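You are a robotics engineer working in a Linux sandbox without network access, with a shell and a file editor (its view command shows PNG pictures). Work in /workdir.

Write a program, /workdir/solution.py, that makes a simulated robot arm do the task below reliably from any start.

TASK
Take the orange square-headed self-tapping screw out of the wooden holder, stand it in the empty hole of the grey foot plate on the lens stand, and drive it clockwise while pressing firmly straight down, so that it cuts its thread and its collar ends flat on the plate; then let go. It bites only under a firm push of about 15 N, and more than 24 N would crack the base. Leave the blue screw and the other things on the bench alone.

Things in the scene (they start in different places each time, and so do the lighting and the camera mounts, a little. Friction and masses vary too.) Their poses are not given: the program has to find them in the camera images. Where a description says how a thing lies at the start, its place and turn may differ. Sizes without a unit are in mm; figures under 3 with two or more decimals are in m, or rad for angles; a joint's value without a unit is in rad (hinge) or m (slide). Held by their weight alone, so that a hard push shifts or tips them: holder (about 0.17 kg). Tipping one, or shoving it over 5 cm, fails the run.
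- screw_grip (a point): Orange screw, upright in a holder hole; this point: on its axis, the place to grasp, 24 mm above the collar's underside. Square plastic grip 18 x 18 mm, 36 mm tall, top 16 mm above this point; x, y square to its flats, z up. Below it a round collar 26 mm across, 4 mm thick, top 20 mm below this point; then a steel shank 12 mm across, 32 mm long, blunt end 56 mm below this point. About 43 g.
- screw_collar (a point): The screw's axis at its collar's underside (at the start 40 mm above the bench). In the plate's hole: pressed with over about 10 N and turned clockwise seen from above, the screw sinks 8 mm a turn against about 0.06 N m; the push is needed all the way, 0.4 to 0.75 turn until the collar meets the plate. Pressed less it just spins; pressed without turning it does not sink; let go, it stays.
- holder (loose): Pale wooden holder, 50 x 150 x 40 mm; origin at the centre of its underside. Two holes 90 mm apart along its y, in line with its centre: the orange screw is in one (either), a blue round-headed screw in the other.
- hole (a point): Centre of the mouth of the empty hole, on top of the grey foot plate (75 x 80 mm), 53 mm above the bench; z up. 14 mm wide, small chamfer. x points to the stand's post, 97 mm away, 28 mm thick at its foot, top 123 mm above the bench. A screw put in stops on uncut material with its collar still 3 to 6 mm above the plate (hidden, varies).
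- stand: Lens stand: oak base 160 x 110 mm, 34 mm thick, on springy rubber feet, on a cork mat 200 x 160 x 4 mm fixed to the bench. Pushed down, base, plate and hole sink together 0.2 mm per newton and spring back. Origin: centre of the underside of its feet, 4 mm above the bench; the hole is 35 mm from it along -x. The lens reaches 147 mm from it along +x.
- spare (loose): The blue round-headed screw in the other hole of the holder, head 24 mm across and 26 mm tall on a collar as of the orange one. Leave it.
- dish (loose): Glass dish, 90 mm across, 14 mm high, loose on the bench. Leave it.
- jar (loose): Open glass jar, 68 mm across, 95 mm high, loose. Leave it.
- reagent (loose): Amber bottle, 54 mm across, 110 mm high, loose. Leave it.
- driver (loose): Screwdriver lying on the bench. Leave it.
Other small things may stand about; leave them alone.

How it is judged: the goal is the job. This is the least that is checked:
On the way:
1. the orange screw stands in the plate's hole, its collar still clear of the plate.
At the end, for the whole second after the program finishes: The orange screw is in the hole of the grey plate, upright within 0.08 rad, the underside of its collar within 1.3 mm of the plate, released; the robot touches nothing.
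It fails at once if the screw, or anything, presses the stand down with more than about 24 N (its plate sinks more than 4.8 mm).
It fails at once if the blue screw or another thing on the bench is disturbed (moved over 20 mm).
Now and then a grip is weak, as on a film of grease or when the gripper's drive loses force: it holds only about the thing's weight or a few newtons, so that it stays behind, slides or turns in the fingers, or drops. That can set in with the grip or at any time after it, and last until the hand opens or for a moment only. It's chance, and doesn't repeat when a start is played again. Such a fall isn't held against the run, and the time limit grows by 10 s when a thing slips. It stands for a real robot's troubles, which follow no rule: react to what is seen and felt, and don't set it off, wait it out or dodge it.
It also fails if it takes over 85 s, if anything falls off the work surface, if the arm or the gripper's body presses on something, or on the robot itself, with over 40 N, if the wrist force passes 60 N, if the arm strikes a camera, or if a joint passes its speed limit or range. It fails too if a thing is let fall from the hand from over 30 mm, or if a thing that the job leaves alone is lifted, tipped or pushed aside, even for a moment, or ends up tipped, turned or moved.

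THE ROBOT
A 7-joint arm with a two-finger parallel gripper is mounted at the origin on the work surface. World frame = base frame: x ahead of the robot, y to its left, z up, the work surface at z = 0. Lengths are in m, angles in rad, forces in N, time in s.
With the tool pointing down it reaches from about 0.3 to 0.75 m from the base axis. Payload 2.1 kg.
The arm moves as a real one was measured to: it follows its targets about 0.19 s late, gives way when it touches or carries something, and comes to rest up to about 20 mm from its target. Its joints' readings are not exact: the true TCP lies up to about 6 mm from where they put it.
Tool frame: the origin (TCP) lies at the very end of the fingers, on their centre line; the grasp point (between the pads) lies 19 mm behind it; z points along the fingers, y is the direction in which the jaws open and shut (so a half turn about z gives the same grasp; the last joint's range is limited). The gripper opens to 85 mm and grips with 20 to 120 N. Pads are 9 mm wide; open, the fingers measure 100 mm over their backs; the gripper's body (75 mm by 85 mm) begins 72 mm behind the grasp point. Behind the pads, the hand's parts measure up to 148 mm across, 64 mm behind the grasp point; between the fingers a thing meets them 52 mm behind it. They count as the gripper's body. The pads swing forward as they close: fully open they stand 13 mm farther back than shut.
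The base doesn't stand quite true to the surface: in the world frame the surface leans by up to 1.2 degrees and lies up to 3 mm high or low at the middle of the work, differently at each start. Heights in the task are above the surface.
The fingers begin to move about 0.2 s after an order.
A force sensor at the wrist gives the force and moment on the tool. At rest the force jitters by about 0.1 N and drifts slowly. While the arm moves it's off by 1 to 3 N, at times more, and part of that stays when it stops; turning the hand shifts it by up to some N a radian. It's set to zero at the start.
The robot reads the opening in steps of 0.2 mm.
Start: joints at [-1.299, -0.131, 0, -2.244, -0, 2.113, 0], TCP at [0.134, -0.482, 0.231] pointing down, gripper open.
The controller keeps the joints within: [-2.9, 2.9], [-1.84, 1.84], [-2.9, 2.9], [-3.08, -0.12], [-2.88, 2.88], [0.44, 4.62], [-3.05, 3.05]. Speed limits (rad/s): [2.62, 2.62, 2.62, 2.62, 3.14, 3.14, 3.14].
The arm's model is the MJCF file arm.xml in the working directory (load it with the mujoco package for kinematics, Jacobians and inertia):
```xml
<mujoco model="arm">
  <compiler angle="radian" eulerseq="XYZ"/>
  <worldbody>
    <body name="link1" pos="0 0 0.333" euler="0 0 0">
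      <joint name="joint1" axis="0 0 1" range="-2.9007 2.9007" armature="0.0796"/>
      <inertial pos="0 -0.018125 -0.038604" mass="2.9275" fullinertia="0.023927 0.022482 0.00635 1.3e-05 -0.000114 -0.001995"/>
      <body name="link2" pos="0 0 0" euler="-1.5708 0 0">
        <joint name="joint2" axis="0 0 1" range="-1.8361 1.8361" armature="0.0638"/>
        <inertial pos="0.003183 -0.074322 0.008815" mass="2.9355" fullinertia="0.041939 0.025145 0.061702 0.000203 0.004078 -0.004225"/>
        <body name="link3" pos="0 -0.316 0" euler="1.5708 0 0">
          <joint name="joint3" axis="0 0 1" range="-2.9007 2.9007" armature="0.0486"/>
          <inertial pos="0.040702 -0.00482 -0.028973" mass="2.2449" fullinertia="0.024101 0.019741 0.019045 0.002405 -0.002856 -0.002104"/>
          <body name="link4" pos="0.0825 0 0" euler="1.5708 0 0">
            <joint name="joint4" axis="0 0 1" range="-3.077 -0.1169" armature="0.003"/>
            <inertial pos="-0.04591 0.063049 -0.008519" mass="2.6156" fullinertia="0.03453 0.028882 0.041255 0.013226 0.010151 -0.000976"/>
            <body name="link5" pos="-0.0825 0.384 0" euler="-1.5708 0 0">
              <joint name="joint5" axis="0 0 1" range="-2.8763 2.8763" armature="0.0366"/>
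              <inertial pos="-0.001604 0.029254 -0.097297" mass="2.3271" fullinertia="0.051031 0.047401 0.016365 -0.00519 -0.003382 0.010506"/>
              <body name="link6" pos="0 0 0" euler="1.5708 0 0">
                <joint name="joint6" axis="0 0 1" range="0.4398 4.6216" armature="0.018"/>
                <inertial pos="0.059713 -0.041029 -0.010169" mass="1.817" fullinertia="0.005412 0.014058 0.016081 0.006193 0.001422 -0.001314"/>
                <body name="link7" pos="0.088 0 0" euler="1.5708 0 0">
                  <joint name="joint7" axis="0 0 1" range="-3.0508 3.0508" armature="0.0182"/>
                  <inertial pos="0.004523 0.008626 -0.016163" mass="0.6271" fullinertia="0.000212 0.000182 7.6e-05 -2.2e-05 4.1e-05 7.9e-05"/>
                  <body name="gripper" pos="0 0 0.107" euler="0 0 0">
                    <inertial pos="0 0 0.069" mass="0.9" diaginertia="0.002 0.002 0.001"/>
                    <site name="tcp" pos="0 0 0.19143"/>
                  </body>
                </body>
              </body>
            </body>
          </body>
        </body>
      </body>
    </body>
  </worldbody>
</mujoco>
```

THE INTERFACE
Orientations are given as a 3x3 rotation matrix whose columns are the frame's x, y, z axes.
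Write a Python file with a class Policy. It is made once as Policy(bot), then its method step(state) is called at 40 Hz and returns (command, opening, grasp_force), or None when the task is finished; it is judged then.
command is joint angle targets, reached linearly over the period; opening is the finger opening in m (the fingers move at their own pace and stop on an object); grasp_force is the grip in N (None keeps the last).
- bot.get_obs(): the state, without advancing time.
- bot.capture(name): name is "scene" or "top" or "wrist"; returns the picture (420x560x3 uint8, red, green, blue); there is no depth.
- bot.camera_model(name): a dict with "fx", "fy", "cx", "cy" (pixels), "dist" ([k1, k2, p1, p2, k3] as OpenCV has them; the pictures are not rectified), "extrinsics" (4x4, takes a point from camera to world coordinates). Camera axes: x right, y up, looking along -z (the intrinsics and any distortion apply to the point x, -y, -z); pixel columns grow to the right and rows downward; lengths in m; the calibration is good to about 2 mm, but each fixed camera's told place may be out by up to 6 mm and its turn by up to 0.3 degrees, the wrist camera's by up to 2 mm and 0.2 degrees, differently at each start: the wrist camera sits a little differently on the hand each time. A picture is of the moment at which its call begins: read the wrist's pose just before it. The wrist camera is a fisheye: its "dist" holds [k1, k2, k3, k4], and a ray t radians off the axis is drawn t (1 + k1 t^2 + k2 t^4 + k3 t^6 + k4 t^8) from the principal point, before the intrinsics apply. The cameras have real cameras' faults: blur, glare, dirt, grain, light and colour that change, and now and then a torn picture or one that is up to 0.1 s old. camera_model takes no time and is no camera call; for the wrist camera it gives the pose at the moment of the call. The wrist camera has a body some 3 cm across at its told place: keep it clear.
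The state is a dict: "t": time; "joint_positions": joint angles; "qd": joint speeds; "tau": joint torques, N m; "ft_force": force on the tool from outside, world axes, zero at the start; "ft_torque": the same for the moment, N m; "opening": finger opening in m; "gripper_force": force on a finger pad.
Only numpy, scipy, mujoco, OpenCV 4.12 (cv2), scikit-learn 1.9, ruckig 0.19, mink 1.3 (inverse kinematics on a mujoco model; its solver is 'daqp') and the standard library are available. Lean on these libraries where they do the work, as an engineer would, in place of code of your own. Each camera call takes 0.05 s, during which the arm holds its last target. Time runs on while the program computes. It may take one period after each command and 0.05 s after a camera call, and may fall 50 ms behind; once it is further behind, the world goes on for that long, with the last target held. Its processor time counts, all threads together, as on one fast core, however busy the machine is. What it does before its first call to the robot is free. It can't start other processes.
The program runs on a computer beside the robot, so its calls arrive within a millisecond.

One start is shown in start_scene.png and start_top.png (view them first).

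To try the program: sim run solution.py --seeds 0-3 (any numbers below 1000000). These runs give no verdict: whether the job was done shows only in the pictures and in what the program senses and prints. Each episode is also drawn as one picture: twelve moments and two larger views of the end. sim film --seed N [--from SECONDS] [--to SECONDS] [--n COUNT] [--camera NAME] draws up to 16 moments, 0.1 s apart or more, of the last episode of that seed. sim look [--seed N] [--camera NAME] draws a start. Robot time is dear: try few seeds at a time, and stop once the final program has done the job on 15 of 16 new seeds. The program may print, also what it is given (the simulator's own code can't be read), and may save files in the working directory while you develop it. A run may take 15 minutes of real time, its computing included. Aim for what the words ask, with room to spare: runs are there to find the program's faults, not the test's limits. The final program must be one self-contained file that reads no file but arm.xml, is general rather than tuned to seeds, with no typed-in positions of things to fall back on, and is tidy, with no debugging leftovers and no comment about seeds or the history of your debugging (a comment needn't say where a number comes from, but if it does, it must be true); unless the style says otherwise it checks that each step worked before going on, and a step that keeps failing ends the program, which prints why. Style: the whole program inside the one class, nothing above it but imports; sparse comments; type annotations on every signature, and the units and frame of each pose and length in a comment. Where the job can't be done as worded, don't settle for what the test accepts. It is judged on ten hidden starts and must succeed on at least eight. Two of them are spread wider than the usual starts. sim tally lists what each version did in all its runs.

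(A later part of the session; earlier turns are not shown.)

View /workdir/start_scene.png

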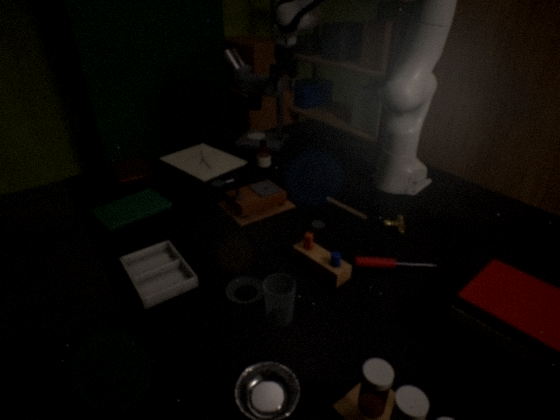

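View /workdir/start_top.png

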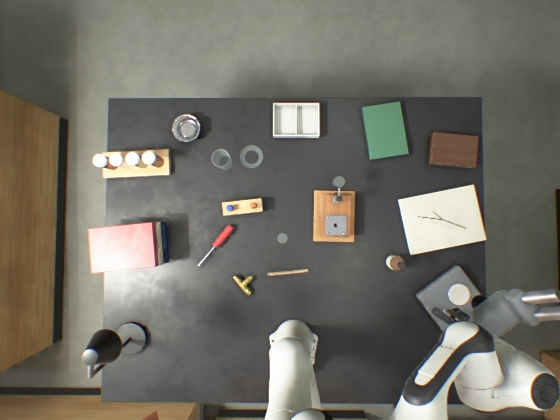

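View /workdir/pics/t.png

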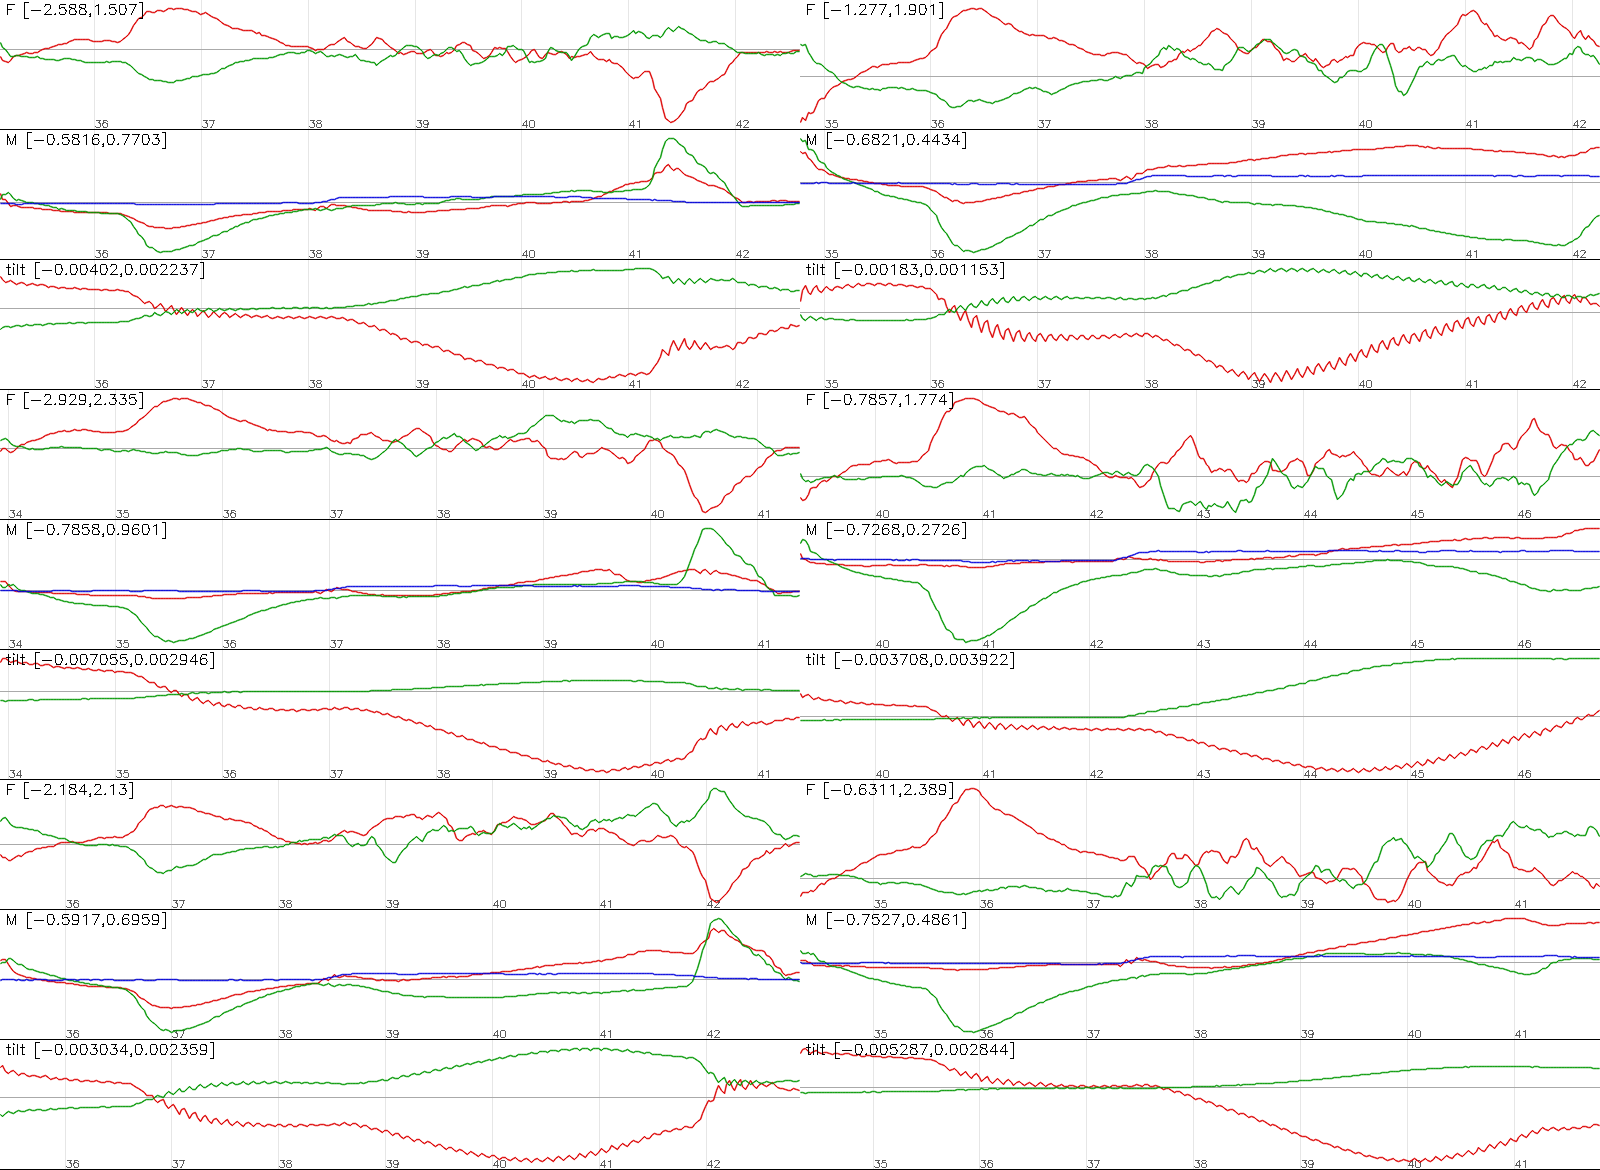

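```bash
cd /workdir; cp solution.py old/v2.py; cat > solution.py <<'E'
from collections import deque
from typing import Any, Callable, Generator

import cv2
import mink
import mujoco
import numpy as np
from ruckig import InputParameter, Ruckig, Trajectory
from scipy.optimize import least_squares, minimize
from scipy.spatial.transform import Rotation


class Policy:
    """Fetches the orange screw, stands it in the plate's hole and drives it home.

    Lengths are in m, angles in rad, forces in N. A thing's pose is (x, y, z, yaw) in the world frame.
    A hand pose is (x, y, z, yaw, pitch) in the world frame: the TCP, tool x's heading, the tilt about tool y.
    The screw's frame has its origin at the centre of the collar's underside and z up through the head.
    Steps that take time are generators, advanced once a period.
    """

    DT = 0.025  # s
    # The arm's own impedance (SI units, at the joints and at the flange) and its joint friction (N m).
    JOINT_K = np.diag([40.0, 30, 50, 25, 35, 25, 10])
    JOINT_D = np.diag([4.0, 6, 5, 5, 3, 2, 1])
    FLANGE_K = np.diag([400.0] * 3 + [15.0] * 3)
    FLANGE_D = np.diag([37.0] * 3 + [2.0] * 3)
    FRICTION = np.array([0.95, 1.3, 0.75, 0.9, 0.45, 0.6, 0.53])

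    PLATE_Z, HOLDER_Z = 0.053, 0.040  # m above the bench
    LOOK_Z, CARRY_Z = 0.145, 0.17  # m above the bench: TCP heights that clear everything, empty and loaded
    HEAD, COLLAR, SHANK = 0.040, 0.004, 0.032  # m, screw frame: head's top, collar's top, depth of the tip
    PIVOT = 0.014  # m behind the TCP, where the screw's axis crosses the pads
    OPEN, WIDE, LOOSE = 0.085, 0.04, 0.0205  # m, openings: out of view, clear of the collar, over the collar
    GIVE = 0.0002  # m per N that the stand sinks
    WOUND, UNWOUND = -2.8, 2.7  # rad, last joint at the start and end of a stroke
    GRIP, PUSH, LIGHT = 100.0, 15.0, 4.0  # N
    BENCH = np.array([0.5, 0.0, 0.04])  # m, world: middle of the area within reach
    CELL, CELLS = 0.004, 135  # m, and cells to each side, of the plan of that area

    def __init__(self, bot: Any) -> None:
        self.bot = bot
        self.model = mujoco.MjModel.from_xml_path("arm.xml")
        self.data = mujoco.MjData(self.model)
        self.ik = mink.Configuration(self.model)
        self.tcp_task = mink.FrameTask("tcp", "site", 1.0, 0.5)
        self.elbow_task = mink.PostureTask(self.model, [0, 0, 0.02, 0, 0, 0, 0])
        self.elbow_task.set_target(np.zeros(7))
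        self.head_edges, self.round_edges = self.screw_edges()

        self.state: dict = {}
        self.hand = np.eye(4)  # m, the tool frame in the world, as measured
        self.goal = np.zeros(5)  # m and rad, world: hand pose wanted now
        self.home = np.zeros(5)  # m and rad, world: hand pose at the start
        self.refs: deque = deque(maxlen=6)  # rad, latest joint references
        self.bias = np.zeros(7)  # N m, learnt torque offset
        self.ticks = 0
        self.mode = "track"
        self.push = 0.0  # N, straight down at the TCP
        self.lift, self.tare = 0.0, 0.0  # N, smoothed upward force on the tool: now, and out of contact
        self.opening = self.OPEN  # m
        self.cam_shift = np.zeros(3)  # m, tool frame: wrist camera's true place less its told one
        self.top_shift = np.zeros(3)  # m, world: where the arm finds things less where the top camera does
        self.first_plan = np.zeros(0)
        self.hole = np.zeros(4)  # m and rad, world: pose of the mouth of the plate's hole, x towards the post
        self.seat = np.zeros(4)  # m and rad, world: pose of the screw's hole in the holder, x towards the other
        self.job = self.run()

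    def step(self, state: dict) -> tuple[np.ndarray, float, float] | None:
        self.state = state
        self.hand = self.tool_frame(state["joint_positions"])
        self.lift += 0.3 * (state["ft_force"][2] - self.lift)
        try:
            next(self.job)
        except StopIteration:
            return None
        return self.servo(), self.opening, self.GRIP

    def note(self, *what: Any) -> None:
        pass

    # Motion

    def tool_frame(self, q: np.ndarray) -> np.ndarray:
        self.data.qpos[:] = q
        mujoco.mj_kinematics(self.model, self.data)
        frame = np.eye(4)
        frame[:3, :3], frame[:3, 3] = self.data.site_xmat[0].reshape(3, 3), self.data.site_xpos[0]
        return frame

    @staticmethod
    def attitude(yaw: float, pitch: float = 0.0) -> np.ndarray:
        return Rotation.from_euler("ZYX", [yaw, pitch, np.pi]).as_matrix()

    @staticmethod
    def about_z(angles: np.ndarray | float) -> np.ndarray:
        return Rotation.from_rotvec(np.multiply.outer(angles, [0, 0, 1])).as_matrix()

    @staticmethod
    def yaw_for(place: np.ndarray, last_joint: float) -> float:
        """Yaw of a hand that points down over place (m, world) with its last joint at this angle."""
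        return np.arctan2(place[1], place[0]) - last_joint

    def solve(self, arm: mink.Configuration, pose: np.ndarray) -> np.ndarray:
        """Moves the arm's model on to a nearby hand pose (m and rad, world); returns its joint angles."""
        turn = mink.SO3.from_matrix(self.attitude(*pose[3:]))
        self.tcp_task.set_target(mink.SE3.from_rotation_and_translation(turn, pose[:3]))
        for _ in range(2):
            change = mink.solve_ik(arm, [self.tcp_task, self.elbow_task], 1.0, "daqp", 1e-8)
            arm.integrate_inplace(change / max(1, np.abs(change).max() / 0.027), 1.0)
        return arm.q.copy()

    def servo(self) -> np.ndarray:
        """Joint targets that make the soft, sticky arm follow the goal.

        Modes: "track" corrects all error, "soft" gives way to contact, "calm" does so without the dither.
        """
        ref, model, data = self.refs, self.model, self.data
        ref.extendleft([self.solve(self.ik, self.goal)] * (1 if ref else 6))
        data.qpos[:] = ref[0]
        mujoco.mj_forward(model, data)
        flange, tcp, inertial = np.zeros((6, 7)), np.zeros((3, 7)), np.zeros(7)
        mujoco.mj_jacBody(model, data, flange[:3], flange[3:], model.body("gripper").id)
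        mujoco.mj_jacSite(model, data, tcp, None, 0)
        mujoco.mj_mulM(model, data, inertial, np.clip((ref[0] - 2 * ref[1] + ref[2]) / self.DT**2, -8, 8))
        stiffness = self.JOINT_K + flange.T @ self.FLANGE_K @ flange
        damping = self.JOINT_D + flange.T @ self.FLANGE_D @ flange
        speed = (ref[0] - ref[1]) / self.DT

        torque = self.bias + inertial + damping @ speed - self.push * tcp[2]
        torque += 0.8 * self.FRICTION * np.tanh(speed / (0.003 if self.mode == "track" else 0.02))
        if self.mode != "calm":
            # A 10 Hz dither keeps the joints from sticking.
            self.ticks += 1
            torque += self.FRICTION * (1.05 if self.ticks % 4 < 2 else -1.05)
        if self.mode == "track":
            # Commands act four periods late, so the arm is compared with the reference of then.
            error = ref[4] - self.state["joint_positions"]
            ahead = error + 0.135 * ((ref[3] - ref[5]) / (2 * self.DT) - self.state["qd"])
            side = self.FRICTION * np.tanh(ahead / 0.0013)
            self.bias += self.DT * (2 * stiffness @ np.clip(error, -0.01, 0.01) + 1.5 * side)
            self.bias = np.clip(self.bias, -5 * self.FRICTION, 5 * self.FRICTION)
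            torque += 0.28 * side + 0.25 * stiffness @ np.clip(ahead, -0.02, 0.02)
        command = ref[0] + np.linalg.solve(stiffness, torque)
        return np.clip(command, model.jnt_range[:, 0] + 0.01, model.jnt_range[:, 1] - 0.01)

    def wait(self, seconds: float) -> Generator:
        for _ in range(round(seconds / self.DT)):
            yield

    def move(self, place: np.ndarray, yaw: float | None = None, pitch: float | None = None, speed: float = 0.35,
             until: Callable[[], bool] | None = None) -> Generator:
        """Takes the TCP straight to place (m, world) at up to speed (m/s); returns whether `until` cut that short."""
        start = self.goal.copy()
        target = np.r_[place, start[3] if yaw is None else yaw, start[4] if pitch is None else pitch]
        span = np.maximum(np.abs(target - start), 1e-4)
        plan, path = InputParameter(1), Trajectory(1)
        plan.current_position, plan.target_position = [0.0], [1.0]
        plan.max_velocity = [np.min([speed, speed, speed, 1.8, 0.5] / span)]
        plan.max_acceleration = [np.min([0.8, 0.8, 0.8, 5.0, 1.5] / span)]
        plan.max_jerk = [np.min([5.0, 5.0, 5.0, 30.0, 10.0] / span)]
        Ruckig(1).calculate(plan, path)
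        for t in np.arange(self.DT, path.duration + self.DT, self.DT):
            if until and until():
                return True
            self.goal = start + (target - start) * path.at_time(min(t, path.duration))[0][0]
            yield
        return False

    def settle(self) -> Generator:
        """Gives the TCP up to two seconds to come within 0.4 mm of the goal and stay there."""
        good = 0
        for _ in self.wait(2.0):
            good = good + 1 if np.linalg.norm(self.hand[:3, 3] - self.goal[:3]) < 0.0004 else 0
            if good >= 6:
                return
            yield

    def load(self) -> float:
        """Force (N) with which the tool presses down."""
        return self.lift - self.tare

    def height(self) -> float:
        """Height (m, world) of a TCP that presses on the stand, with the give of the stand's feet taken out."""
        return self.hand[2, 3] + self.GIVE * self.load()

    def touch_down(self, depth: float, speed: float) -> Generator:
        """Lowers the hand by up to depth (m) at speed (m/s); returns whether it met something, and rests on that."""
        yield from self.settle()
        self.tare, bias = self.lift, self.bias.copy()
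        touched = yield from self.move(self.goal[:3] - [0, 0, depth], speed=speed, until=lambda: self.load() > 3.5)
        if touched:
            self.goal[2] = self.hand[2, 3]
            self.refs.clear()
            self.bias, self.push, self.mode = bias, self.LIGHT, "soft"
        return touched

    def press(self, force: float) -> None:
        """One period of pressing straight down with this force (N)."""
        self.push = np.clip(self.push + 1.5 * self.DT * (force - self.load()), 0, self.PUSH + 4)
        self.goal[2] += 0.05 * (self.hand[2, 3] - self.goal[2])

    def lean(self, force: float, seconds: float) -> Generator:
        """Presses for a while; returns the height (m, world) felt at the end."""
        heights = []
        for _ in self.wait(seconds):
            self.press(force)
            heights.append(self.height())
            yield
        return np.mean(heights[-12:])

    def rise(self, z: float, speed: float = 0.15) -> Generator:
        """Stops pressing and goes straight up to the TCP height z (m, world)."""
        self.push, self.mode = 0.0, "track"
        yield from self.move(np.r_[self.goal[:2], max(z, self.goal[2])], speed=speed)

    def let_go(self, z: float) -> Generator:
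        """Opens the hand and takes it up to the TCP height z (m, world)."""
        self.opening = self.WIDE
        yield from self.wait(0.2)
        self.push = 0.0
        yield from self.wait(0.25)
        yield from self.rise(z)

    # Vision

    @staticmethod
    def project(cam: dict, points: np.ndarray) -> np.ndarray:
        """Pixels of points (m, world)."""
        frame, k = cam["extrinsics"], cam["dist"]
        x, y, z = np.moveaxis((points - frame[:3, 3]) @ frame[:3, :3] * [1, -1, -1], -1, 0)
        radius = np.hypot(x, y) + 1e-12
        if len(k) == 4:
            angle = np.arctan2(radius, z)
            scale = angle * np.polyval([k[3], k[2], k[1], k[0], 1], angle**2) / radius
        else:
            scale = np.polyval([k[4], k[1], k[0], 1], (radius / z) ** 2) / z
        return np.stack([cam["fx"] * x * scale + cam["cx"], cam["fy"] * y * scale + cam["cy"]], -1)

    def picture(self, name: str) -> np.ndarray:
        """Median of three frames, against grain and torn frames."""
        a, b, c = (self.bot.capture(name) for _ in range(3))
        return np.maximum(np.minimum(a, b), np.minimum(np.maximum(a, b), c))

    @staticmethod
    def tints(image: np.ndarray) -> np.ndarray:
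        """Warmth, redness and log brightness, which light and shadow change little."""
        red, green, blue = np.moveaxis(image.astype(np.float32), -1, 0)
        total = red + green + blue + 40
        return np.dstack([3 * (red - blue) / total, 3 * (red - green) / total, 0.35 * np.log(total)])

    def bench_plan(self) -> np.ndarray:
        """The top camera's tints on a level grid; rows run along world x, columns along y."""
        ticks = np.arange(-self.CELLS, self.CELLS + 1) * self.CELL
        grid = np.stack(np.meshgrid(ticks, ticks, [0.0], indexing="ij"), -1)[:, :, 0] + self.BENCH
        pixels = self.project(self.bot.camera_model("top"), grid).astype(np.float32)
        image = cv2.remap(self.picture("top"), pixels, None, cv2.INTER_LINEAR, borderMode=cv2.BORDER_REPLICATE)
        return self.tints(image)

    def find_in_plan(self, plan: np.ndarray, parts: list[tuple], z: float) -> tuple[np.ndarray, float]:
        """Rough pose (m and rad, world) and match of a thing at height z (m), sketched along its own x.

        Each part is (x, half length, half width or 0 for a disc, colour), in m; the first holds the others.
        """
        middle, length, width, _ = parts[0]
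        rows, cols = int(length / self.CELL) + 4, int(width / self.CELL) + 4
        x, y = np.mgrid[-rows:rows + 1, -cols:cols + 1] * self.CELL
        sketch = np.full(x.shape + (3,), 60, np.float32)
        for at, a, b, colour in parts:
            u = x + middle - at
            sketch[(abs(u) < a) & (abs(y) < b) if b else np.hypot(u, y) < a] = colour
        sketch = self.tints(cv2.GaussianBlur(sketch, (0, 0), 0.7))
        found = []
        for yaw in np.radians(np.arange(-180, 180, 7.5)):
            warp = cv2.getRotationMatrix2D((self.CELLS, self.CELLS), -np.degrees(yaw), 1)
            turned = cv2.warpAffine(plan, warp, plan.shape[:2], borderMode=cv2.BORDER_REPLICATE)
            _, match, _, (col, row) = cv2.minMaxLoc(cv2.matchTemplate(turned, sketch, cv2.TM_CCOEFF_NORMED))
            offset = np.array([row + rows - self.CELLS, col + cols - self.CELLS, 0]) * self.CELL - [middle, 0, 0]
            found.append((np.r_[(self.BENCH + self.about_z(yaw) @ offset)[:2], z, yaw], match))
        return max(found, key=lambda item: item[1])

    @staticmethod
    def edge_map(image: np.ndarray) -> np.ndarray:
        """Structure tensor of a colour picture, at twice its size."""
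        fine = cv2.resize(image.astype(np.float32), None, fx=2, fy=2, interpolation=cv2.INTER_CUBIC)
        fine = cv2.GaussianBlur(fine, (0, 0), 1.2)
        du, dv = cv2.Sobel(fine, -1, 1, 0, scale=0.25), cv2.Sobel(fine, -1, 0, 1, scale=0.25)
        return cv2.merge([cv2.transform(product, np.ones((1, 3))) for product in (du * du, du * dv, dv * dv)])

    def look(self) -> Generator:
        """A wrist view from a standstill: the picture, its edges, its camera and the hand's frame (m, world)."""
        self.mode = "calm"
        yield from self.wait(0.25)
        cam, hand = dict(self.bot.camera_model("wrist")), self.hand.copy()
        cam["extrinsics"] = np.array(cam["extrinsics"])
        cam["extrinsics"][:3, 3] += hand[:3, :3] @ self.cam_shift
        image = self.picture("wrist")
        self.mode = "track"
        return {"image": image, "edges": self.edge_map(image), "cam": cam, "hand": hand}

    def look_from(self, spot: np.ndarray, yaw: float) -> Generator:
        """A view with the wrist camera over spot (m, world)."""
        hand = self.tool_frame(self.bot.get_obs()["joint_positions"])
        mount = np.linalg.solve(hand, self.bot.camera_model("wrist")["extrinsics"])[:3, 3]  # m, tool frame
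        z = self.hole[2] - self.PLATE_Z + self.LOOK_Z
        yield from self.move(np.r_[spot[:2] - (self.attitude(yaw) @ mount)[:2], z], yaw, 0.0)
        yield from self.wait(0.15)
        return (yield from self.look())

    def without_shadows(self, view: dict) -> dict:
        return {**view, "edges": self.edge_map(150 * self.tints(view["image"]))}

    def edge_score(self, view: dict, points: np.ndarray, tangents: np.ndarray) -> np.ndarray:
        """How strongly (0 to 1) the view shows an edge at each point (m, world) along its tangent."""
        pixels = self.project(view["cam"], points)
        du, dv = np.moveaxis(self.project(view["cam"], points + 0.001 * tangents) - pixels, -1, 0)
        tensor = cv2.remap(view["edges"], (2 * pixels + 0.5).astype(np.float32), None, cv2.INTER_LINEAR)
        uu, uv, vv = np.moveaxis(tensor, -1, 0)
        across = (uu * dv**2 - 2 * uv * du * dv + vv * du**2) / (du**2 + dv**2 + 1e-12)
        strength = np.sqrt(np.maximum(2 * across - uu - vv, 0))
        return strength / (strength + 20)

    @staticmethod
    def rectangle(a: float, b: float, x: float = 0.0) -> np.ndarray:
        """Rows of (point, tangent), m in a thing's own frame, round a level rectangle of half sides a and b."""
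        return np.array([row for s in np.linspace(-0.85, 0.85, 20) for side in (-1, 1)
                         for row in ([x + s * a, side * b, 0, 1, 0, 0], [x + side * a, s * b, 0, 0, 1, 0])])

    @staticmethod
    def circle(radius: float, angles: np.ndarray, z: float = 0.0) -> np.ndarray:
        """Rows of (point, tangent), m in a thing's own frame, on a level circle."""
        return np.array([[radius * np.cos(a), radius * np.sin(a), z, -np.sin(a), np.cos(a), 0] for a in angles])

    @staticmethod
    def best_fit(score: Callable[[np.ndarray], np.ndarray], guess: np.ndarray, reach: list[float],
                 steps: list[float]) -> tuple[np.ndarray, float]:
        """Maximises score on a grid within reach of the guess, then between the grid's points."""
        size = len(guess)
        axes = [np.arange(-round(r / s), round(r / s) + 1) * s for r, s in zip(reach, steps)]
        grid = guess + np.stack(np.meshgrid(*axes), -1).reshape(-1, size)
        start = grid[np.argmax(np.concatenate([score(grid[i:i + 2000]) for i in range(0, len(grid), 2000)]))]
        simplex = np.vstack([np.zeros(size), 0.6 * np.eye(size)])
        result = minimize(lambda u: -score((start + u * steps)[None])[0], np.zeros(size), method="Nelder-Mead",
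                          bounds=[(-2, 2)] * size, options={"initial_simplex": simplex, "xatol": 0.03})
        return start + result.x * steps, -result.fun

    def fit_outline(self, view: dict, outline: np.ndarray, guess: np.ndarray, reach: float) -> tuple[np.ndarray, float]:
        """Pose (m and rad, world) and score of a level outline within reach (m) of the guess."""
        def score(poses: np.ndarray, rows: np.ndarray) -> np.ndarray:
            turns = self.about_z(-poses[:, 3])
            return self.edge_score(view, rows[:, :3] @ turns + poses[:, None, :3], rows[:, 3:] @ turns).mean(-1)

        rough, _ = self.best_fit(lambda poses: score(poses, outline[::3]), guess,
                                 [reach, reach, 0.007, 0.12], [0.002, 0.002, 0.007, 0.04])
        return self.best_fit(lambda poses: score(poses, outline), rough,
                             [0.003, 0.003, 0.008, 0.02], [0.001, 0.001, 0.004, 0.02])

    @staticmethod
    def triangulate(views: list[dict], poses: list[np.ndarray], slack: float) -> tuple[np.ndarray, np.ndarray, float]:
        """Where the lines of sight meet (m, world), the camera's shift (m, tool frame) and the worst miss (m).

        The shift is expected to be about slack (m).
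        """
        def misses(unknown: np.ndarray) -> np.ndarray:
            rows = [unknown[3:] * 0.0002 / slack]
            for view, pose in zip(views, poses):
                ray = pose[:3] - view["cam"]["extrinsics"][:3, 3]
                ray /= np.linalg.norm(ray)
                gap = unknown[:3] - view["hand"][:3, :2] @ unknown[3:] - pose[:3]
                rows.append(gap - 0.92 * (gap @ ray) * ray)
            return np.concatenate(rows) * 1000

        result = least_squares(misses, np.r_[poses[0][:3], 0, 0], x_scale=0.001)
        return result.x[:3], np.r_[result.x[3:], 0], np.abs(result.fun[2:]).max() / 1000

    def screw_edges(self) -> tuple[np.ndarray, np.ndarray]:
        """Rows of (point, tangent), m in the screw's frame.

        First the head's edges, each row followed by its two faces' normals; then the round parts as seen from +x.
        """
        head, (x, y, up) = [], np.eye(3)
        for out, along in ((x, y), (y, -x), (-x, -y), (-y, x)):
            head += [np.r_[0.009 * out + s * along + self.HEAD * up, along, out, up]
                     for s in np.linspace(-0.007, 0.007, 6)]
            head += [np.r_[0.009 * (out + along) + z * up, up, out, along] for z in np.linspace(0.014, 0.035, 4)]
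        collar = self.circle(0.013, np.linspace(-1.5, 1.5, 12), 0.0005)
        shank = [[0, side * 0.006, -z, 0, 0, 1] for side in (-1, 1) for z in np.linspace(0.005, 0.029, 6)]
        return np.array(head), np.vstack([collar, shank, self.circle(0.006, np.linspace(-0.9, 0.9, 4), -self.SHANK)])

    def screw_score(self, views: list[dict], places: np.ndarray, turns: np.ndarray, bare: bool) -> np.ndarray:
        """Edge score of the screw at these places (m, world) and rotations; bare if its shank is in no hole."""
        head, rounds = self.head_edges, self.round_edges
        scores = []
        for view in views:
            eye = np.einsum("nji,nj->ni", turns, view["cam"]["extrinsics"][:3, 3] - places)  # m, screw frame
            faces_seen = sum(((eye[:, None] - head[:, :3]) * head[:, i:i + 3]).sum(-1) > 0 for i in (6, 9))
            past_collar = -rounds[:, 2] * np.hypot(eye[:, :1], eye[:, 1:2]) > 0.011 * eye[:, 2:]
            weights = np.hstack([np.array([0, 1, 0.6])[faces_seen], (past_collar & bare) | (rounds[:, 2] > 0)])
            facing = turns @ self.about_z(np.arctan2(eye[:, 1], eye[:, 0]))
            points, tangents = (np.hstack([head[:, i:i + 3] @ turns.transpose(0, 2, 1),
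                                           rounds[:, i:i + 3] @ facing.transpose(0, 2, 1)]) for i in (0, 3))
            scores.append(np.average(self.edge_score(view, points + places[:, None], tangents), 1, weights))
        return np.mean(scores, 0)

    def fit_upright(self, views: list[dict], guess: np.ndarray) -> np.ndarray | None:
        """Pose (m and rad, world) of the screw, if it stands at the guessed place (m, world)."""
        pose, score = self.best_fit(lambda p: self.screw_score(views, p[:, :3], self.about_z(p[:, 3]), False),
                                    np.r_[guess, 0], [0.001, 0.001, 0, np.pi / 4], [0.001, 0.001, 0.002, 0.07])
        warmth = []
        for view in views:
            axis = self.project(view["cam"], pose[:3] + np.outer(np.linspace(0.01, self.HEAD, 5), [0, 0, 1]))
            warmth += [self.tints(cv2.getRectSubPix(view["image"], (7, 7), tuple(at)))[..., 0].mean() for at in axis]
        self.note("upright", pose[:3] - guess, pose[3], score, np.median(warmth))
        if score < 0.25 or np.median(warmth) < 0.12:
            return None
        return np.r_[(pose[:2] + guess[:2]) / 2, guess[2], pose[3]]

    def held_score(self, views: list[dict], slides: np.ndarray, swings: np.ndarray) -> np.ndarray:
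        """Edge score of a held screw that has slid out by slides (m) and swung about tool y by swings."""
        hand = views[0]["hand"]
        turns = hand[:3, :3] @ Rotation.from_rotvec(swings * [0, 1, 0]).as_matrix() @ np.diag([1, -1, -1])
        places = hand[:3, 3] - self.PIVOT * hand[:3, 2] - turns[:, :, 2] * (self.PIVOT + self.COLLAR + slides)
        return self.screw_score(views, places, turns, True)

    def fit_lying(self, views: list[dict], guess: np.ndarray) -> tuple[np.ndarray, float]:
        """(x, y, z of the head's middle, heading of the head, its rise, roll; m and rad, world) and the score."""
        def score(poses: np.ndarray, using: list[dict]) -> np.ndarray:
            turns = Rotation.from_euler("ZYZ", poses[:, 3:] * [1, -1, 1] + [0, np.pi / 2, 0]).as_matrix()
            return self.screw_score(using, poses[:, :3] - 0.022 * turns[:, :, 2], turns, True)

        overhead = views[0]["cam"]["extrinsics"][:3, 3]
        both = views + [self.without_shadows(view) for view in views]
        fits = []
        for z in (0.018, 0.06):  # m above the bench: lying on it, or on the stand or the holder
            start = np.r_[guess[:2], self.hole[2] - self.PLATE_Z + z, 0, 0.2, 0]
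            pose, _ = self.best_fit(lambda p: score(p, both[::len(views)]), start,
                                    [0.012, 0.012, 0, np.pi, 0, 0], [0.002, 0.002, 0.004, 0.13, 0.1, 0.3])
            ray = np.r_[(pose[:3] - overhead) / (pose[2] - overhead[2]), 0, 0, 0]
            along = np.vstack([ray, np.eye(6)[4:]])
            change, _ = self.best_fit(lambda c: score(pose + c @ along, both), np.zeros(3),
                                      [0.018, 0.2, 0.6], [0.002, 0.1, 0.3])
            fits.append(self.best_fit(lambda p: score(p, both), pose + change @ along,
                                      [0.001, 0.001, 0, 0.05, 0, 0], [0.001, 0.001, 0.002, 0.05, 0.05, 0.2]))
        return max(fits, key=lambda fit: fit[1])

    # Finding things

    def survey(self) -> Generator:
        """Sets the rough poses of the hole and of the screw's seat from the top camera."""
        stand = [(0.035, 0.096, 0.077, (165, 115, 75)), (0, 0.0375, 0.04, (140, 145, 150)),
                 (0, 0.007, 0, (40, 30, 25)), (0.097, 0.014, 0, (110, 110, 110))]
        holder = [(0.045, 0.075, 0.025, (215, 185, 135)), (0, 0.012, 0, (210, 115, 60)),
                  (0.09, 0.012, 0, (65, 80, 170))]
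        for _ in range(3):
            self.first_plan = self.bench_plan()
            self.hole, stand_match = self.find_in_plan(self.first_plan, stand, self.PLATE_Z)
            self.seat, holder_match = self.find_in_plan(self.first_plan, holder, self.HOLDER_Z)
            self.note("survey", self.hole, stand_match, self.seat, holder_match)
            if min(stand_match, holder_match) > 0.5:
                return
            yield from self.wait(0.5)
        raise RuntimeError("the top camera does not show the stand and the holder")

    def measure_hole(self) -> Generator:
        """Finds the hole closely; views half a turn apart also show where the camera sits on the hand."""
        outline = np.vstack([self.rectangle(0.0375, 0.04), self.circle(0.0072, np.arange(16) * np.pi / 8)])
        yaw = self.yaw_for(self.hole, -2.45)
        yield from self.move(np.r_[0.75 * self.hole[:2] + 0.25 * self.goal[:2], 0.19], yaw - np.pi)
        for attempt in range(3):
            views, poses, scores, guess = [], [], [], self.hole
            for heading, aside in ((yaw - np.pi, 0.0), (yaw, 0.0), (yaw, 0.07)):
                views.append((yield from self.look_from(guess[:2] + [0, aside + 0.012 * attempt], heading)))
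                pose, score = self.fit_outline(views[-1], outline, guess, 0.008 if poses else 0.032)
                poses.append(pose)
                scores.append(score)
                guess = np.r_[pose[:2], guess[2], pose[3]]
            centre, shift, miss = self.triangulate(views, poses, 0.002)
            self.note("hole", centre, shift, miss, np.array(scores))
            if min(scores) > 0.4 and miss < 0.001 and np.linalg.norm(shift) < 0.005:
                self.cam_shift, self.top_shift = shift, centre - self.hole[:3]
                self.hole[:3], self.hole[3] = centre, guess[3]
                self.seat[:3] += self.top_shift
                return
        raise RuntimeError("the wrist views of the plate do not agree")

    def touch_plate(self) -> Generator:
        """Takes the plate's height with the fingertips, which also sets the wrist camera's height on the hand."""
        self.opening = self.LOOSE
        yield from self.move(np.r_[self.hole[:2], self.goal[2]])
        yield from self.move(self.hole[:3] + [0, 0, 0.009], speed=0.2)
        if not (yield from self.touch_down(0.018, 0.012)):
            raise RuntimeError("the plate is not where it was seen")
        height = yield from self.lean(self.LIGHT, 0.8)
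        self.note("datum", height - self.hole[2])
        self.cam_shift[2] = self.hole[2] - height
        self.hole[2] = height
        yield from self.rise(height - self.PLATE_Z + self.LOOK_Z, 0.25)

    def measure_screw(self) -> Generator:
        """Pose (m and rad, world) of the screw in the holder."""
        self.opening = self.OPEN
        outline = self.rectangle(0.075, 0.025, 0.045)
        middle = self.seat[:3] + 0.045 * self.about_z(self.seat[3])[:, 0]
        for last_joint in (-1.6, -2.2, -1.0):
            yaw = self.yaw_for(self.seat, last_joint)
            views, poses = [], []
            for side in (-0.07, 0.07):
                views.append((yield from self.look_from(middle + side * self.attitude(yaw)[:, 1], yaw)))
                poses.append(self.fit_outline(views[-1], outline, self.seat, 0.024)[0])
            seat, _, miss = self.triangulate(views, poses, 0.0002)
            self.note("seat", seat, miss)
            if miss > 0.0015 or abs(seat[2] - self.seat[2]) > 0.02:
                continue
            self.seat = np.r_[seat, poses[0][3]]
            yield from self.move(np.r_[seat[:2], self.goal[2]])
            yield from self.move(seat + [0, 0, 0.065])
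            screw = self.fit_upright(views + [(yield from self.look())], seat)
            if screw is not None:
                return screw
            yield from self.rise(self.hole[2] - self.PLATE_Z + self.LOOK_Z)
        raise RuntimeError("the orange screw is not to be seen in the holder")

    def inspect(self) -> Generator:
        """Lets go and looks into the plate's hole; the screw's pose (m and rad, world) if it stands there."""
        yield from self.let_go(self.hole[2] + 0.06)
        yaw = self.goal[3] if abs(self.goal[4]) < 0.3 else self.yaw_for(self.hole, -1.6)
        for z in (0.06, 0.08):  # m above the plate
            yield from self.move(self.hole[:3] + [0, 0, z], yaw, 0.0)
            screw = self.fit_upright([(yield from self.look())], self.hole[:3] + [0, 0, 0.003])
            if screw is not None:
                return np.r_[self.hole[:2], screw[2:]]
        return None

    def spot_fallen(self) -> Generator:
        """Where (m, world) the top camera shows more orange than at the start, if anywhere."""
        yield from self.move(self.home[:3], *self.home[3:])
        self.mode = "calm"
        yield from self.wait(0.3)
        gain = (self.bench_plan() - self.first_plan)[..., :2].sum(-1)
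        self.mode = "track"
        gain = cv2.GaussianBlur(gain, (0, 0), 1.8) - cv2.medianBlur(cv2.GaussianBlur(gain, (0, 0), 8), 5)
        places = (np.stack(np.indices(gain.shape), -1) - self.CELLS) * self.CELL + self.BENCH[:2] + self.top_shift[:2]
        reach = np.linalg.norm(places, axis=-1)
        near_path = np.linalg.norm(places - (self.hole[:2] + self.seat[:2]) / 2, axis=-1) < 0.4
        gain *= near_path & (reach > 0.25) & (reach < 0.78)
        self.note("fallen", gain.max(), places.reshape(-1, 2)[gain.argmax()])
        return places.reshape(-1, 2)[gain.argmax()] if gain.max() > 0.15 else None

    # Handling

    def holding(self) -> bool:
        return 0.01 < self.state["opening"] < 0.027

    def firm(self) -> bool:
        """Whether the pads press hard on two flats of the head."""
        return self.state["gripper_force"] > 0.6 * self.GRIP and 0.01 < self.state["opening"] < 0.0175

    def grasp(self, screw: np.ndarray) -> Generator:
        """Grips a screw standing at this pose (m and rad, world), wrist wound back; returns whether it is firm.

        The fingertips end up on the collar, so that a push cannot make them slide down and strike it.
        """
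        wound = self.yaw_for(screw, self.WOUND)
        self.opening = self.WIDE
        yield from self.move(screw[:3] + [0, 0, 0.052], wound - (wound - screw[3]) % (np.pi / 2))
        yield from self.move(screw[:3] + [0, 0, self.COLLAR + 0.007], speed=0.08)
        self.opening = self.LOOSE
        yield from self.wait(0.4)
        touched = yield from self.touch_down(0.016, 0.012)
        self.note("collar", touched, self.hand[:3, 3] - screw[:3])
        if not touched:
            return False
        self.opening = 0.0
        yield from self.wait(0.6)
        self.note("grasp", self.state["opening"], self.state["gripper_force"])
        return self.firm()

    def take_from_holder(self) -> Generator:
        screw = yield from self.measure_screw()
        for _ in range(4):
            if (yield from self.grasp(screw)):
                # With the shank still in its hole, see that the screw has come along.
                low = self.goal[:3].copy()
                yield from self.rise(low[2] + 0.02, 0.06)
                view = yield from self.look()
                views = [view, self.without_shadows(view)]
                (slide,), score = self.best_fit(lambda s: self.held_score(views, s, 0 * s), np.array([0.009]),
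                                                [0.012], [0.001])
                self.note("lifted", slide, score)
                if self.firm() and slide < 0.008:
                    return
                yield from self.touch_down(0.02, 0.025)
            print("The grip in the holder was not sound; gripping again.")
            yield from self.let_go(screw[2] + 0.065)
            screw = self.fit_upright([(yield from self.look())], self.seat[:3])
            if screw is None:
                yield from self.rise(self.hole[2] - self.PLATE_Z + self.LOOK_Z)
                screw = yield from self.measure_screw()
        raise RuntimeError("the screw cannot be taken from the holder")

    def has_room(self, pose: np.ndarray) -> bool:
        """Whether the arm can tilt to this hand pose (m and rad, world) clear of the stand and the holder."""
        # Half sizes of the hand along tool x and y at distances behind the TCP, m.
        behind = np.arange(0, 0.2, 0.008)
        sizes = [np.interp(behind, [0, 0.04, 0.08, 0.09, 0.15, 0.16], halves) for halves in
                 ([0.005, 0.012, 0.02, 0.04, 0.045, 0.082], [0.028, 0.042, 0.07, 0.07, 0.045, 0.045])]
        skin = np.vstack([np.c_[u * sizes[0], v * sizes[1], -behind] for u in (-1, 0, 1) for v in (-1, 0, 1)])
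        points = skin @ self.attitude(*pose[3:]).T + pose[:3]
        # Blocks as (frame, x, half length, half width, top), m in that frame.
        for frame, x, a, b, top in ((self.hole, 0.035, 0.08, 0.055, -0.015), (self.hole, 0, 0.038, 0.04, 0),
                                    (self.hole, 0.132, 0.05, 0.025, 0.07), (self.seat, 0.045, 0.075, 0.025, 0),
                                    (self.seat, 0.09, 0.016, 0.016, 0.03)):
            local = (points - frame[:3]) @ self.about_z(frame[3])
            if np.any((abs(local[:, 0] - x) < a) & (abs(local[:, 1]) < b) & (local[:, 2] < top)):
                return False
        arm, above = mink.Configuration(self.model, self.ik.q), np.r_[pose[:2], self.goal[2], pose[3]]
        corners = [self.goal, np.r_[above, 0], np.r_[above, pose[4]], pose]
        for start, end in zip(corners, corners[1:]):
            for between in np.linspace(start, end, 60):
                q = self.solve(arm, between)
                margin = np.minimum(q - self.model.jnt_range[:, 0], self.model.jnt_range[:, 1] - q)
                if margin.min() < 0.12:
                    return False
            if np.linalg.norm(self.tool_frame(q)[:3, 3] - end[:3]) > 0.001:
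                return False
        return True

    def take_lying(self, spot: np.ndarray) -> Generator:
        """Picks the screw up aslant from near spot (m, world); returns its swing in the fingers, if gripped."""
        self.opening = self.OPEN
        yaw = self.yaw_for(spot, 0.0)
        yield from self.move(np.r_[spot, self.goal[2]], yaw)
        views = []
        for side in (0.0, 0.07, -0.07):
            views.append((yield from self.look_from(spot + side * self.attitude(yaw)[:2, 1], yaw)))
        screw, score = self.fit_lying(views, spot)
        self.note("lying", screw, score)
        if score < 0.25:
            return None
        for tilt, side in ((t, s) for t in (0.7, 0.55, 0.85, 0.4) for s in (1, -1)):
            heading = yaw + (screw[3] + np.pi * (side < 0) - yaw + np.pi) % (2 * np.pi) - np.pi
            pose = np.r_[screw[:3] + self.PIVOT * self.attitude(heading, side * tilt)[:, 2], heading, side * tilt]
            if self.has_room(pose):
                break
        else:
            raise RuntimeError("the screw has fallen where the hand has no room to pick it up")
        self.note("pose", pose)
        self.opening = self.WIDE
        yield from self.move(np.r_[pose[:2], self.goal[2]], pose[3])
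        yield from self.move(self.goal[:3], pitch=pose[4])
        yield from self.touch_down(self.goal[2] - pose[2] - 0.02, 0.06)
        if self.mode == "track":
            yield from self.touch_down(0.02, 0.025)
        if self.hand[2, 3] > pose[2] + 0.006:
            raise RuntimeError("something is in the way of the fallen screw")
        yield from self.rise(self.goal[2] + 0.002 * (self.mode == "soft"))
        yield from self.settle()
        self.opening, self.mode = 0.0, "soft"
        yield from self.wait(0.9)
        self.note("grasp", self.state["opening"], self.state["gripper_force"], self.hand[:3, 3] - pose[:3])
        firm = self.firm()
        if not firm:
            yield from self.let_go(self.goal[2])
        yield from self.rise(self.hole[2] - self.PLATE_Z + self.CARRY_Z)
        yield from self.move(self.goal[:3], pitch=0.0)
        return -side * (np.pi / 2 - screw[4] - tilt) if firm else None

    def insert(self, slide: float, swing: float) -> Generator:
        """Carries the screw to the plate and feels for the hole; returns False if it is lost on the way.

        slide (m, out along its axis) and swing (about tool y) say how the screw sits in the fingers.
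        """
        yield from self.rise(self.hole[2] - self.PLATE_Z + self.CARRY_Z, 0.2)
        # A tilted hand leans sideways, which keeps it off the post and the arm away from its limits.
        yaw = self.yaw_for(self.hole, -1.3 * np.sign(swing) if swing else self.WOUND + 0.25)
        self.mode = "calm"
        yield from self.move(np.r_[self.hole[:2], self.goal[2]], yaw)
        self.mode = "track"
        yield from self.move(self.goal[:3], pitch=swing)
        search = [(0, 0), (0, 0), (1, 0), (-1, 0), (2, 0), (-2, 0), (0, 1), (0, -1), (3, 0), (-3, 0), (1, 1), (-1, -1)]
        for attempt, offset in enumerate(search):
            if not self.holding():
                return False
            pivot = np.r_[0.0022 * np.array(offset), self.PIVOT + self.COLLAR + self.SHANK + slide]
            over = self.hole[:3] + self.about_z(yaw) @ pivot + self.PIVOT * self.attitude(yaw, swing)[:, 2]
            yield from self.move(over + [0, 0, 0.004 if attempt else 0.028], pitch=swing, speed=0.2)
            yield from self.touch_down(0.064 if attempt == 0 else 0.04, 0.022)
            height = self.height()
            self.note("touch", self.hand[:3, 3] - over)
            if self.hand[2, 3] > over[2] - 0.02:
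                before, height = self.hand[2, 3], (yield from self.lean(self.LIGHT, 0.6))
                if height < before - 0.001:
                    yield from self.lean(self.LIGHT + 2, 1.8)
                self.note("leant", self.hand[:3, 3] - over)
            if self.holding() and self.hand[2, 3] < over[2] - 0.01:
                return True
            yield from self.rise(self.hand[2, 3] + 0.005)
            if attempt == 0 and self.holding():
                # A screw that slid in the fingers stops high even in the hole; the view tells the two apart.
                view = yield from self.look()
                views, base = [view, self.without_shadows(view)], np.array([swing])
                fits = [self.best_fit(lambda s: self.held_score(views, out, s) - 0.1 * abs(s - base)[:, 0],
                                      base, [0.3], [0.02]) for out in slide + height - over[2] + np.array([0, 0.0275])]
                self.note("slipped", height - over[2], fits)
                if fits[1][1] > fits[0][1] + 0.05 and height < over[2] + 0.003:
                    return (yield from self.touch_down(0.01, 0.02))
                slide, swing = slide + height - over[2], fits[0][0][0]
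        raise RuntimeError("the shank does not find the hole")

    def stroke(self) -> Generator:
        """Presses and turns clockwise until the collar is down, the grip fails or the wrist runs out.

        Returns the gap (m) then felt between the collar and the plate.
        """
        yield from self.lean(self.PUSH, 1.8)
        rate = 0.0  # rad/s
        gaps: list[float] = []
        while self.firm() and self.load() < 20 and self.state["joint_positions"][6] < self.UNWOUND:
            self.press(self.PUSH)
            rate = min(rate + 0.06, 0.9)
            self.goal[3] -= rate * self.DT
            gaps.append(self.hand[2, 3] + self.GIVE * self.PUSH - self.hole[2] - self.COLLAR)
            # While it cuts, the screw sinks 0.03 mm a period.
            window = 25 if gaps[-1] < 0.0006 else 70
            if len(gaps) > window + 15 and gaps[-window] - gaps[-1] < 0.0002:
                break
            yield
        self.note("stroke", np.array(gaps[:1] + gaps[-1:]), self.state["joint_positions"][6], self.state["gripper_force"])
        for _ in self.wait(0.6):
            rate = max(rate - 0.15, 0)
            self.goal[3] -= rate * self.DT
            self.goal[2] += 0.1 * (self.hand[2, 3] - self.goal[2])
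            self.push += 0.15 * (self.LIGHT - self.push)
            yield
        self.opening = self.LOOSE
        return (yield from self.lean(self.LIGHT, 0.8)) - self.hole[2] - self.COLLAR

    # The job

    def stand_screw(self) -> Generator:
        """Gets the screw to stand in the plate's hole; returns its pose (m and rad, world)."""
        spot = None  # m, world: where it lies, unless it is in the holder
        for _ in range(4):
            if spot is None:
                yield from self.take_from_holder()
                yield from self.insert(0.0, 0.0)
            elif (swing := (yield from self.take_lying(spot))) is not None:
                yield from self.insert(0.004, swing)
            if np.linalg.norm(self.goal[:2] - self.hole[:2]) < 0.03 and (screw := (yield from self.inspect())) is not None:
                return screw
            print("The screw is not in the hole; looking for it.")
            yield from self.rise(self.home[2], 0.3)
            spot = yield from self.spot_fallen()
            if spot is None:
                yield from self.move(np.r_[self.hole[:2], self.goal[2]], self.yaw_for(self.hole, -1.6))
        raise RuntimeError("the screw keeps getting lost")

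    def drive(self, screw: np.ndarray) -> Generator:
        """Drives the screw standing at this pose (m and rad, world) until its collar is on the plate."""
        for _ in range(5):
            gap = (yield from self.stroke()) if (yield from self.grasp(screw)) else np.inf
            screw = yield from self.inspect()
            if screw is None:
                raise RuntimeError("the screw is no longer seen standing in the hole")
            if abs(gap) < 0.0007:
                print(f"Done: the collar is felt {1000 * gap:.1f} mm above the plate.")
                return
            print("The grip was not firm; gripping again." if np.isinf(gap) else f"{1000 * gap:.1f} mm to go.")
        raise RuntimeError("the collar does not come down on the plate")

    def run(self) -> Generator:
        q = self.state["joint_positions"]
        self.ik.update(q)
        self.home = np.r_[self.hand[:3, 3], q[0] - q[6], 0]
        self.goal = self.home.copy()
        try:
            yield from self.survey()
            yield from self.measure_hole()
            yield from self.touch_plate()
            screw = yield from self.stand_screw()
            yield from self.drive(screw)
        except RuntimeError as why:
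            print(f"Stopped: {why}.")
        self.push, self.mode = 0.0, "calm"
        yield from self.wait(0.2)
E
cat > dev/mk.sh <<'E'
#!/bin/bash
# builds dev/logged.py = solution + logging subclass (+ optional extra test code)
cd /workdir
cat solution.py > dev/logged.py
cat >> dev/logged.py <<'P'

import pickle, os, time
class Policy(Policy):
    def __init__(s, bot):
        super().__init__(bot); s.log=[]; s.pics=[]; s.notes=[]; s.plans=[]; np.set_printoptions(precision=4,suppress=True,linewidth=200)
    def note(s,*a):
        print(f"{s.state['t']:.1f}",*[round(float(x),4) if isinstance(x,(float,np.floating)) else x for x in a]); s.notes.append((s.state['t'],a))
    def look(s):
        v=yield from super().look(); s.pics.append((s.state['t'],v['image'],v['cam'],v['hand'])); return v
    def bench_plan(s):
        s.plans.append(super().bench_plan()); return s.plans[-1]
    def step(s,st):
        try: r=super().step(st)
        except Exception:
            import traceback; print(traceback.format_exc()); r=None
        s.log.append(dict(st,goal=s.goal.copy(),hand=s.hand.copy(),push=s.push,mode=s.mode,bias=s.bias.copy()))
        if r is None or st['t']>84 and not hasattr(s,'saved'):
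            s.saved=1; name=f'data/r_{int(time.time()*10)%10**7}_{os.getpid()}.pkl'; pickle.dump((s.log,s.pics,s.notes+[(0,('plans',s.plans,s.seat))],s.hole[:3]),open(name,'wb')); print(name)
        return r
P
[ -n "$1" ] && cat "$1" >> dev/logged.py; true
E
cat > dev/drop.py <<'E'

class Policy(Policy):
    """Test only: sets the screw down leaning over on the bench part-way through the first carry."""
    def insert(s, slide, swing):
        if not hasattr(s,'dropped'):
            s.dropped=1
            yield from s.rise(s.hole[2]-s.PLATE_Z+s.CARRY_Z,0.2)
            rng=np.random.default_rng(int(s.hole[0]*1e3)); a=rng.uniform(-2,2)
            at=(s.seat[:2]+0.045*s.about_z(s.seat[3])[:2,0]+s.hole[:2])/2; at[0]=min(at[0],0.47)
            yield from s.move(np.r_[at,s.goal[2]],s.yaw_for(at,a))
            yield from s.move(np.r_[at,s.hole[2]-s.PLATE_Z+0.055],pitch=0.3)
            s.opening=0.085; yield from s.wait(0.6); s.note('dropped',at)
            yield from s.rise(0.17); yield from s.move(s.goal[:3],pitch=0.)
            return False
        return (yield from super().insert(slide,swing))
E
dev/mk.sh dev/drop.py; mv data/r_* old; sim run dev/logged.py --seeds 14-15
```

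```text
seed 14: stopped at 85.00 s: out of time (85.0 s, 2.62 s of it while the program computed)
  peaks (forces smoothed over 0.04 s; joint_speed as a share of its limit): {'wrist_N': 9.18, 'joint_speed': 0.8}
  printed:
    0.0 survey [ 0.4758 -0.2525  0.053   0.3927] 0.8296 [0.596  0.191  0.04   1.5708] 0.8924
    8.3 hole [ 0.4775 -0.2629  0.0564] [-0.0012 -0.0002  0.    ] 0.0004 [0.7725 0.7768 0.7736]
    12.5 datum 0.0007
    17.6 seat [0.6024 0.1821 0.045 ] 0.0004
    19.6 upright [-0.0011  0.0005 -0.0031] -0.4945 0.563 0.646
    23.4 collar True [0.0006 0.0003 0.0013]
    24.0 grasp 0.0152 101.2563
    24.8 lifted 0.0008 0.4627
    30.4 dropped [ 0.47   -0.0179]
    The screw is not in the hole; looking for it.
    35.6 fallen 0.9639 [ 0.4857 -0.1024]
    41.6 lying [ 0.4906 -0.1075  0.015  -1.5033  0.0099  0.1107] 0.6421
    41.6 pose [ 0.4901 -0.1002  0.003  -1.5033  0.55  ]
    51.4 grasp 0.0135 99.0341 [0.0014 0.0002 0.0014]
    61.0 touch [ 0.0003 -0.0004  0.001 ]
    61.6 leant [-0.      0.      0.0013]
    62.2 slipped 0.0019 [(array([-0.9823]), np.float64(0.4381459434084107)), (array([-0.9913]), np.float64(0.2164617969907958))]
    63.5 touch [ 0.0006 -0.0001 -0.002 ]
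    64.1 leant [ 0.0005  0.0001 -0.0017]
    65.9 touch [ 0.0008 -0.0005 -0.0007]
    66.5 leant [ 0.0007 -0.0002 -0.0006]
    68.3 touch [-0.0001 -0.0003 -0.0018]
    68.9 leant [-0.0005 -0.0001 -0.0017]
    70.9 touch [ 0.0012 -0.0007 -0.001 ]
    71.5 leant [ 0.0012 -0.0004 -0.0007]
    73.3 touch [-0.0002 -0.0001 -0.0018]
    73.9 leant [-0.0005  0.0002 -0.0017]
    76.7 touch [ 0.002   0.0003 -0.0214]
    80.4 upright [-0.002   0.0019  0.0015] -0.302 0.4766 0.7712
    83.8 collar True [-0.0001 -0.0002  0.0037]
    data/r_2153561_11795.pkl
    84.4 grasp 0.0152 98.22
seed 15: stopped at 85.00 s: out of time (85.0 s, 2.34 s of it while the program computed)
  peaks (forces smoothed over 0.04 s; joint_speed as a share of its limit): {'wrist_N': 16.38, 'joint_speed': 0.72}
  printed:
    0.0 survey [ 0.442  -0.0799  0.053  -0.3927] 0.9081 [0.5135 0.0815 0.04   1.7017] 0.9058
    8.4 hole [ 0.4453 -0.0874  0.0498] [-0.0007 -0.0024  0.    ] 0.0003 [0.7821 0.7792 0.7813]
    12.7 datum 0.001
    16.9 seat [0.5203 0.0744 0.0436] 0.0005
    18.9 upright [-0.0008 -0.0004 -0.0017] 0.5266 0.5628 0.4683
    22.4 collar True [0.0008 0.0002 0.001 ]
    22.9 grasp 0.0152 99.9359
    23.8 lifted -0.0001 0.499
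    28.3 dropped [0.47   0.0157]
    The screw is not in the hole; looking for it.
    33.6 fallen 0.8363 [0.5433 0.0045]
    40.0 lying [ 0.5518  0.0054  0.0142  0.0197  0.0227 -0.0701] 0.642
    40.0 pose [0.5428 0.0053 0.0035 0.0197 0.7   ]
    49.7 grasp 0.0134 100.0227 [-0.0006 -0.0001  0.0006]
    60.3 touch [ 0.0013  0.0022 -0.0259]
    63.9 upright [-0.003   0.0002  0.0032] -0.2986 0.3521 0.3704
    66.5 collar True [ 0.0003 -0.      0.0098]
    67.1 grasp 0.0175 82.0349
    73.8 stroke [0.0094 0.0053] 2.7127 83.9324
    76.7 upright [-0.0014 -0.0006 -0.003 ] 0.4387 0.6431 0.5176
    5.4 mm to go.
    82.7 collar True [ 0.0005 -0.0002  0.0001]
    83.3 grasp 0.0152 100.1393
    data/r_2153608_11796.pkl
seed 14 drawn, picture: /workdir/pics/film_24_14.png
seed 15 drawn, picture: /workdir/pics/film_24_15.png
2 run
```

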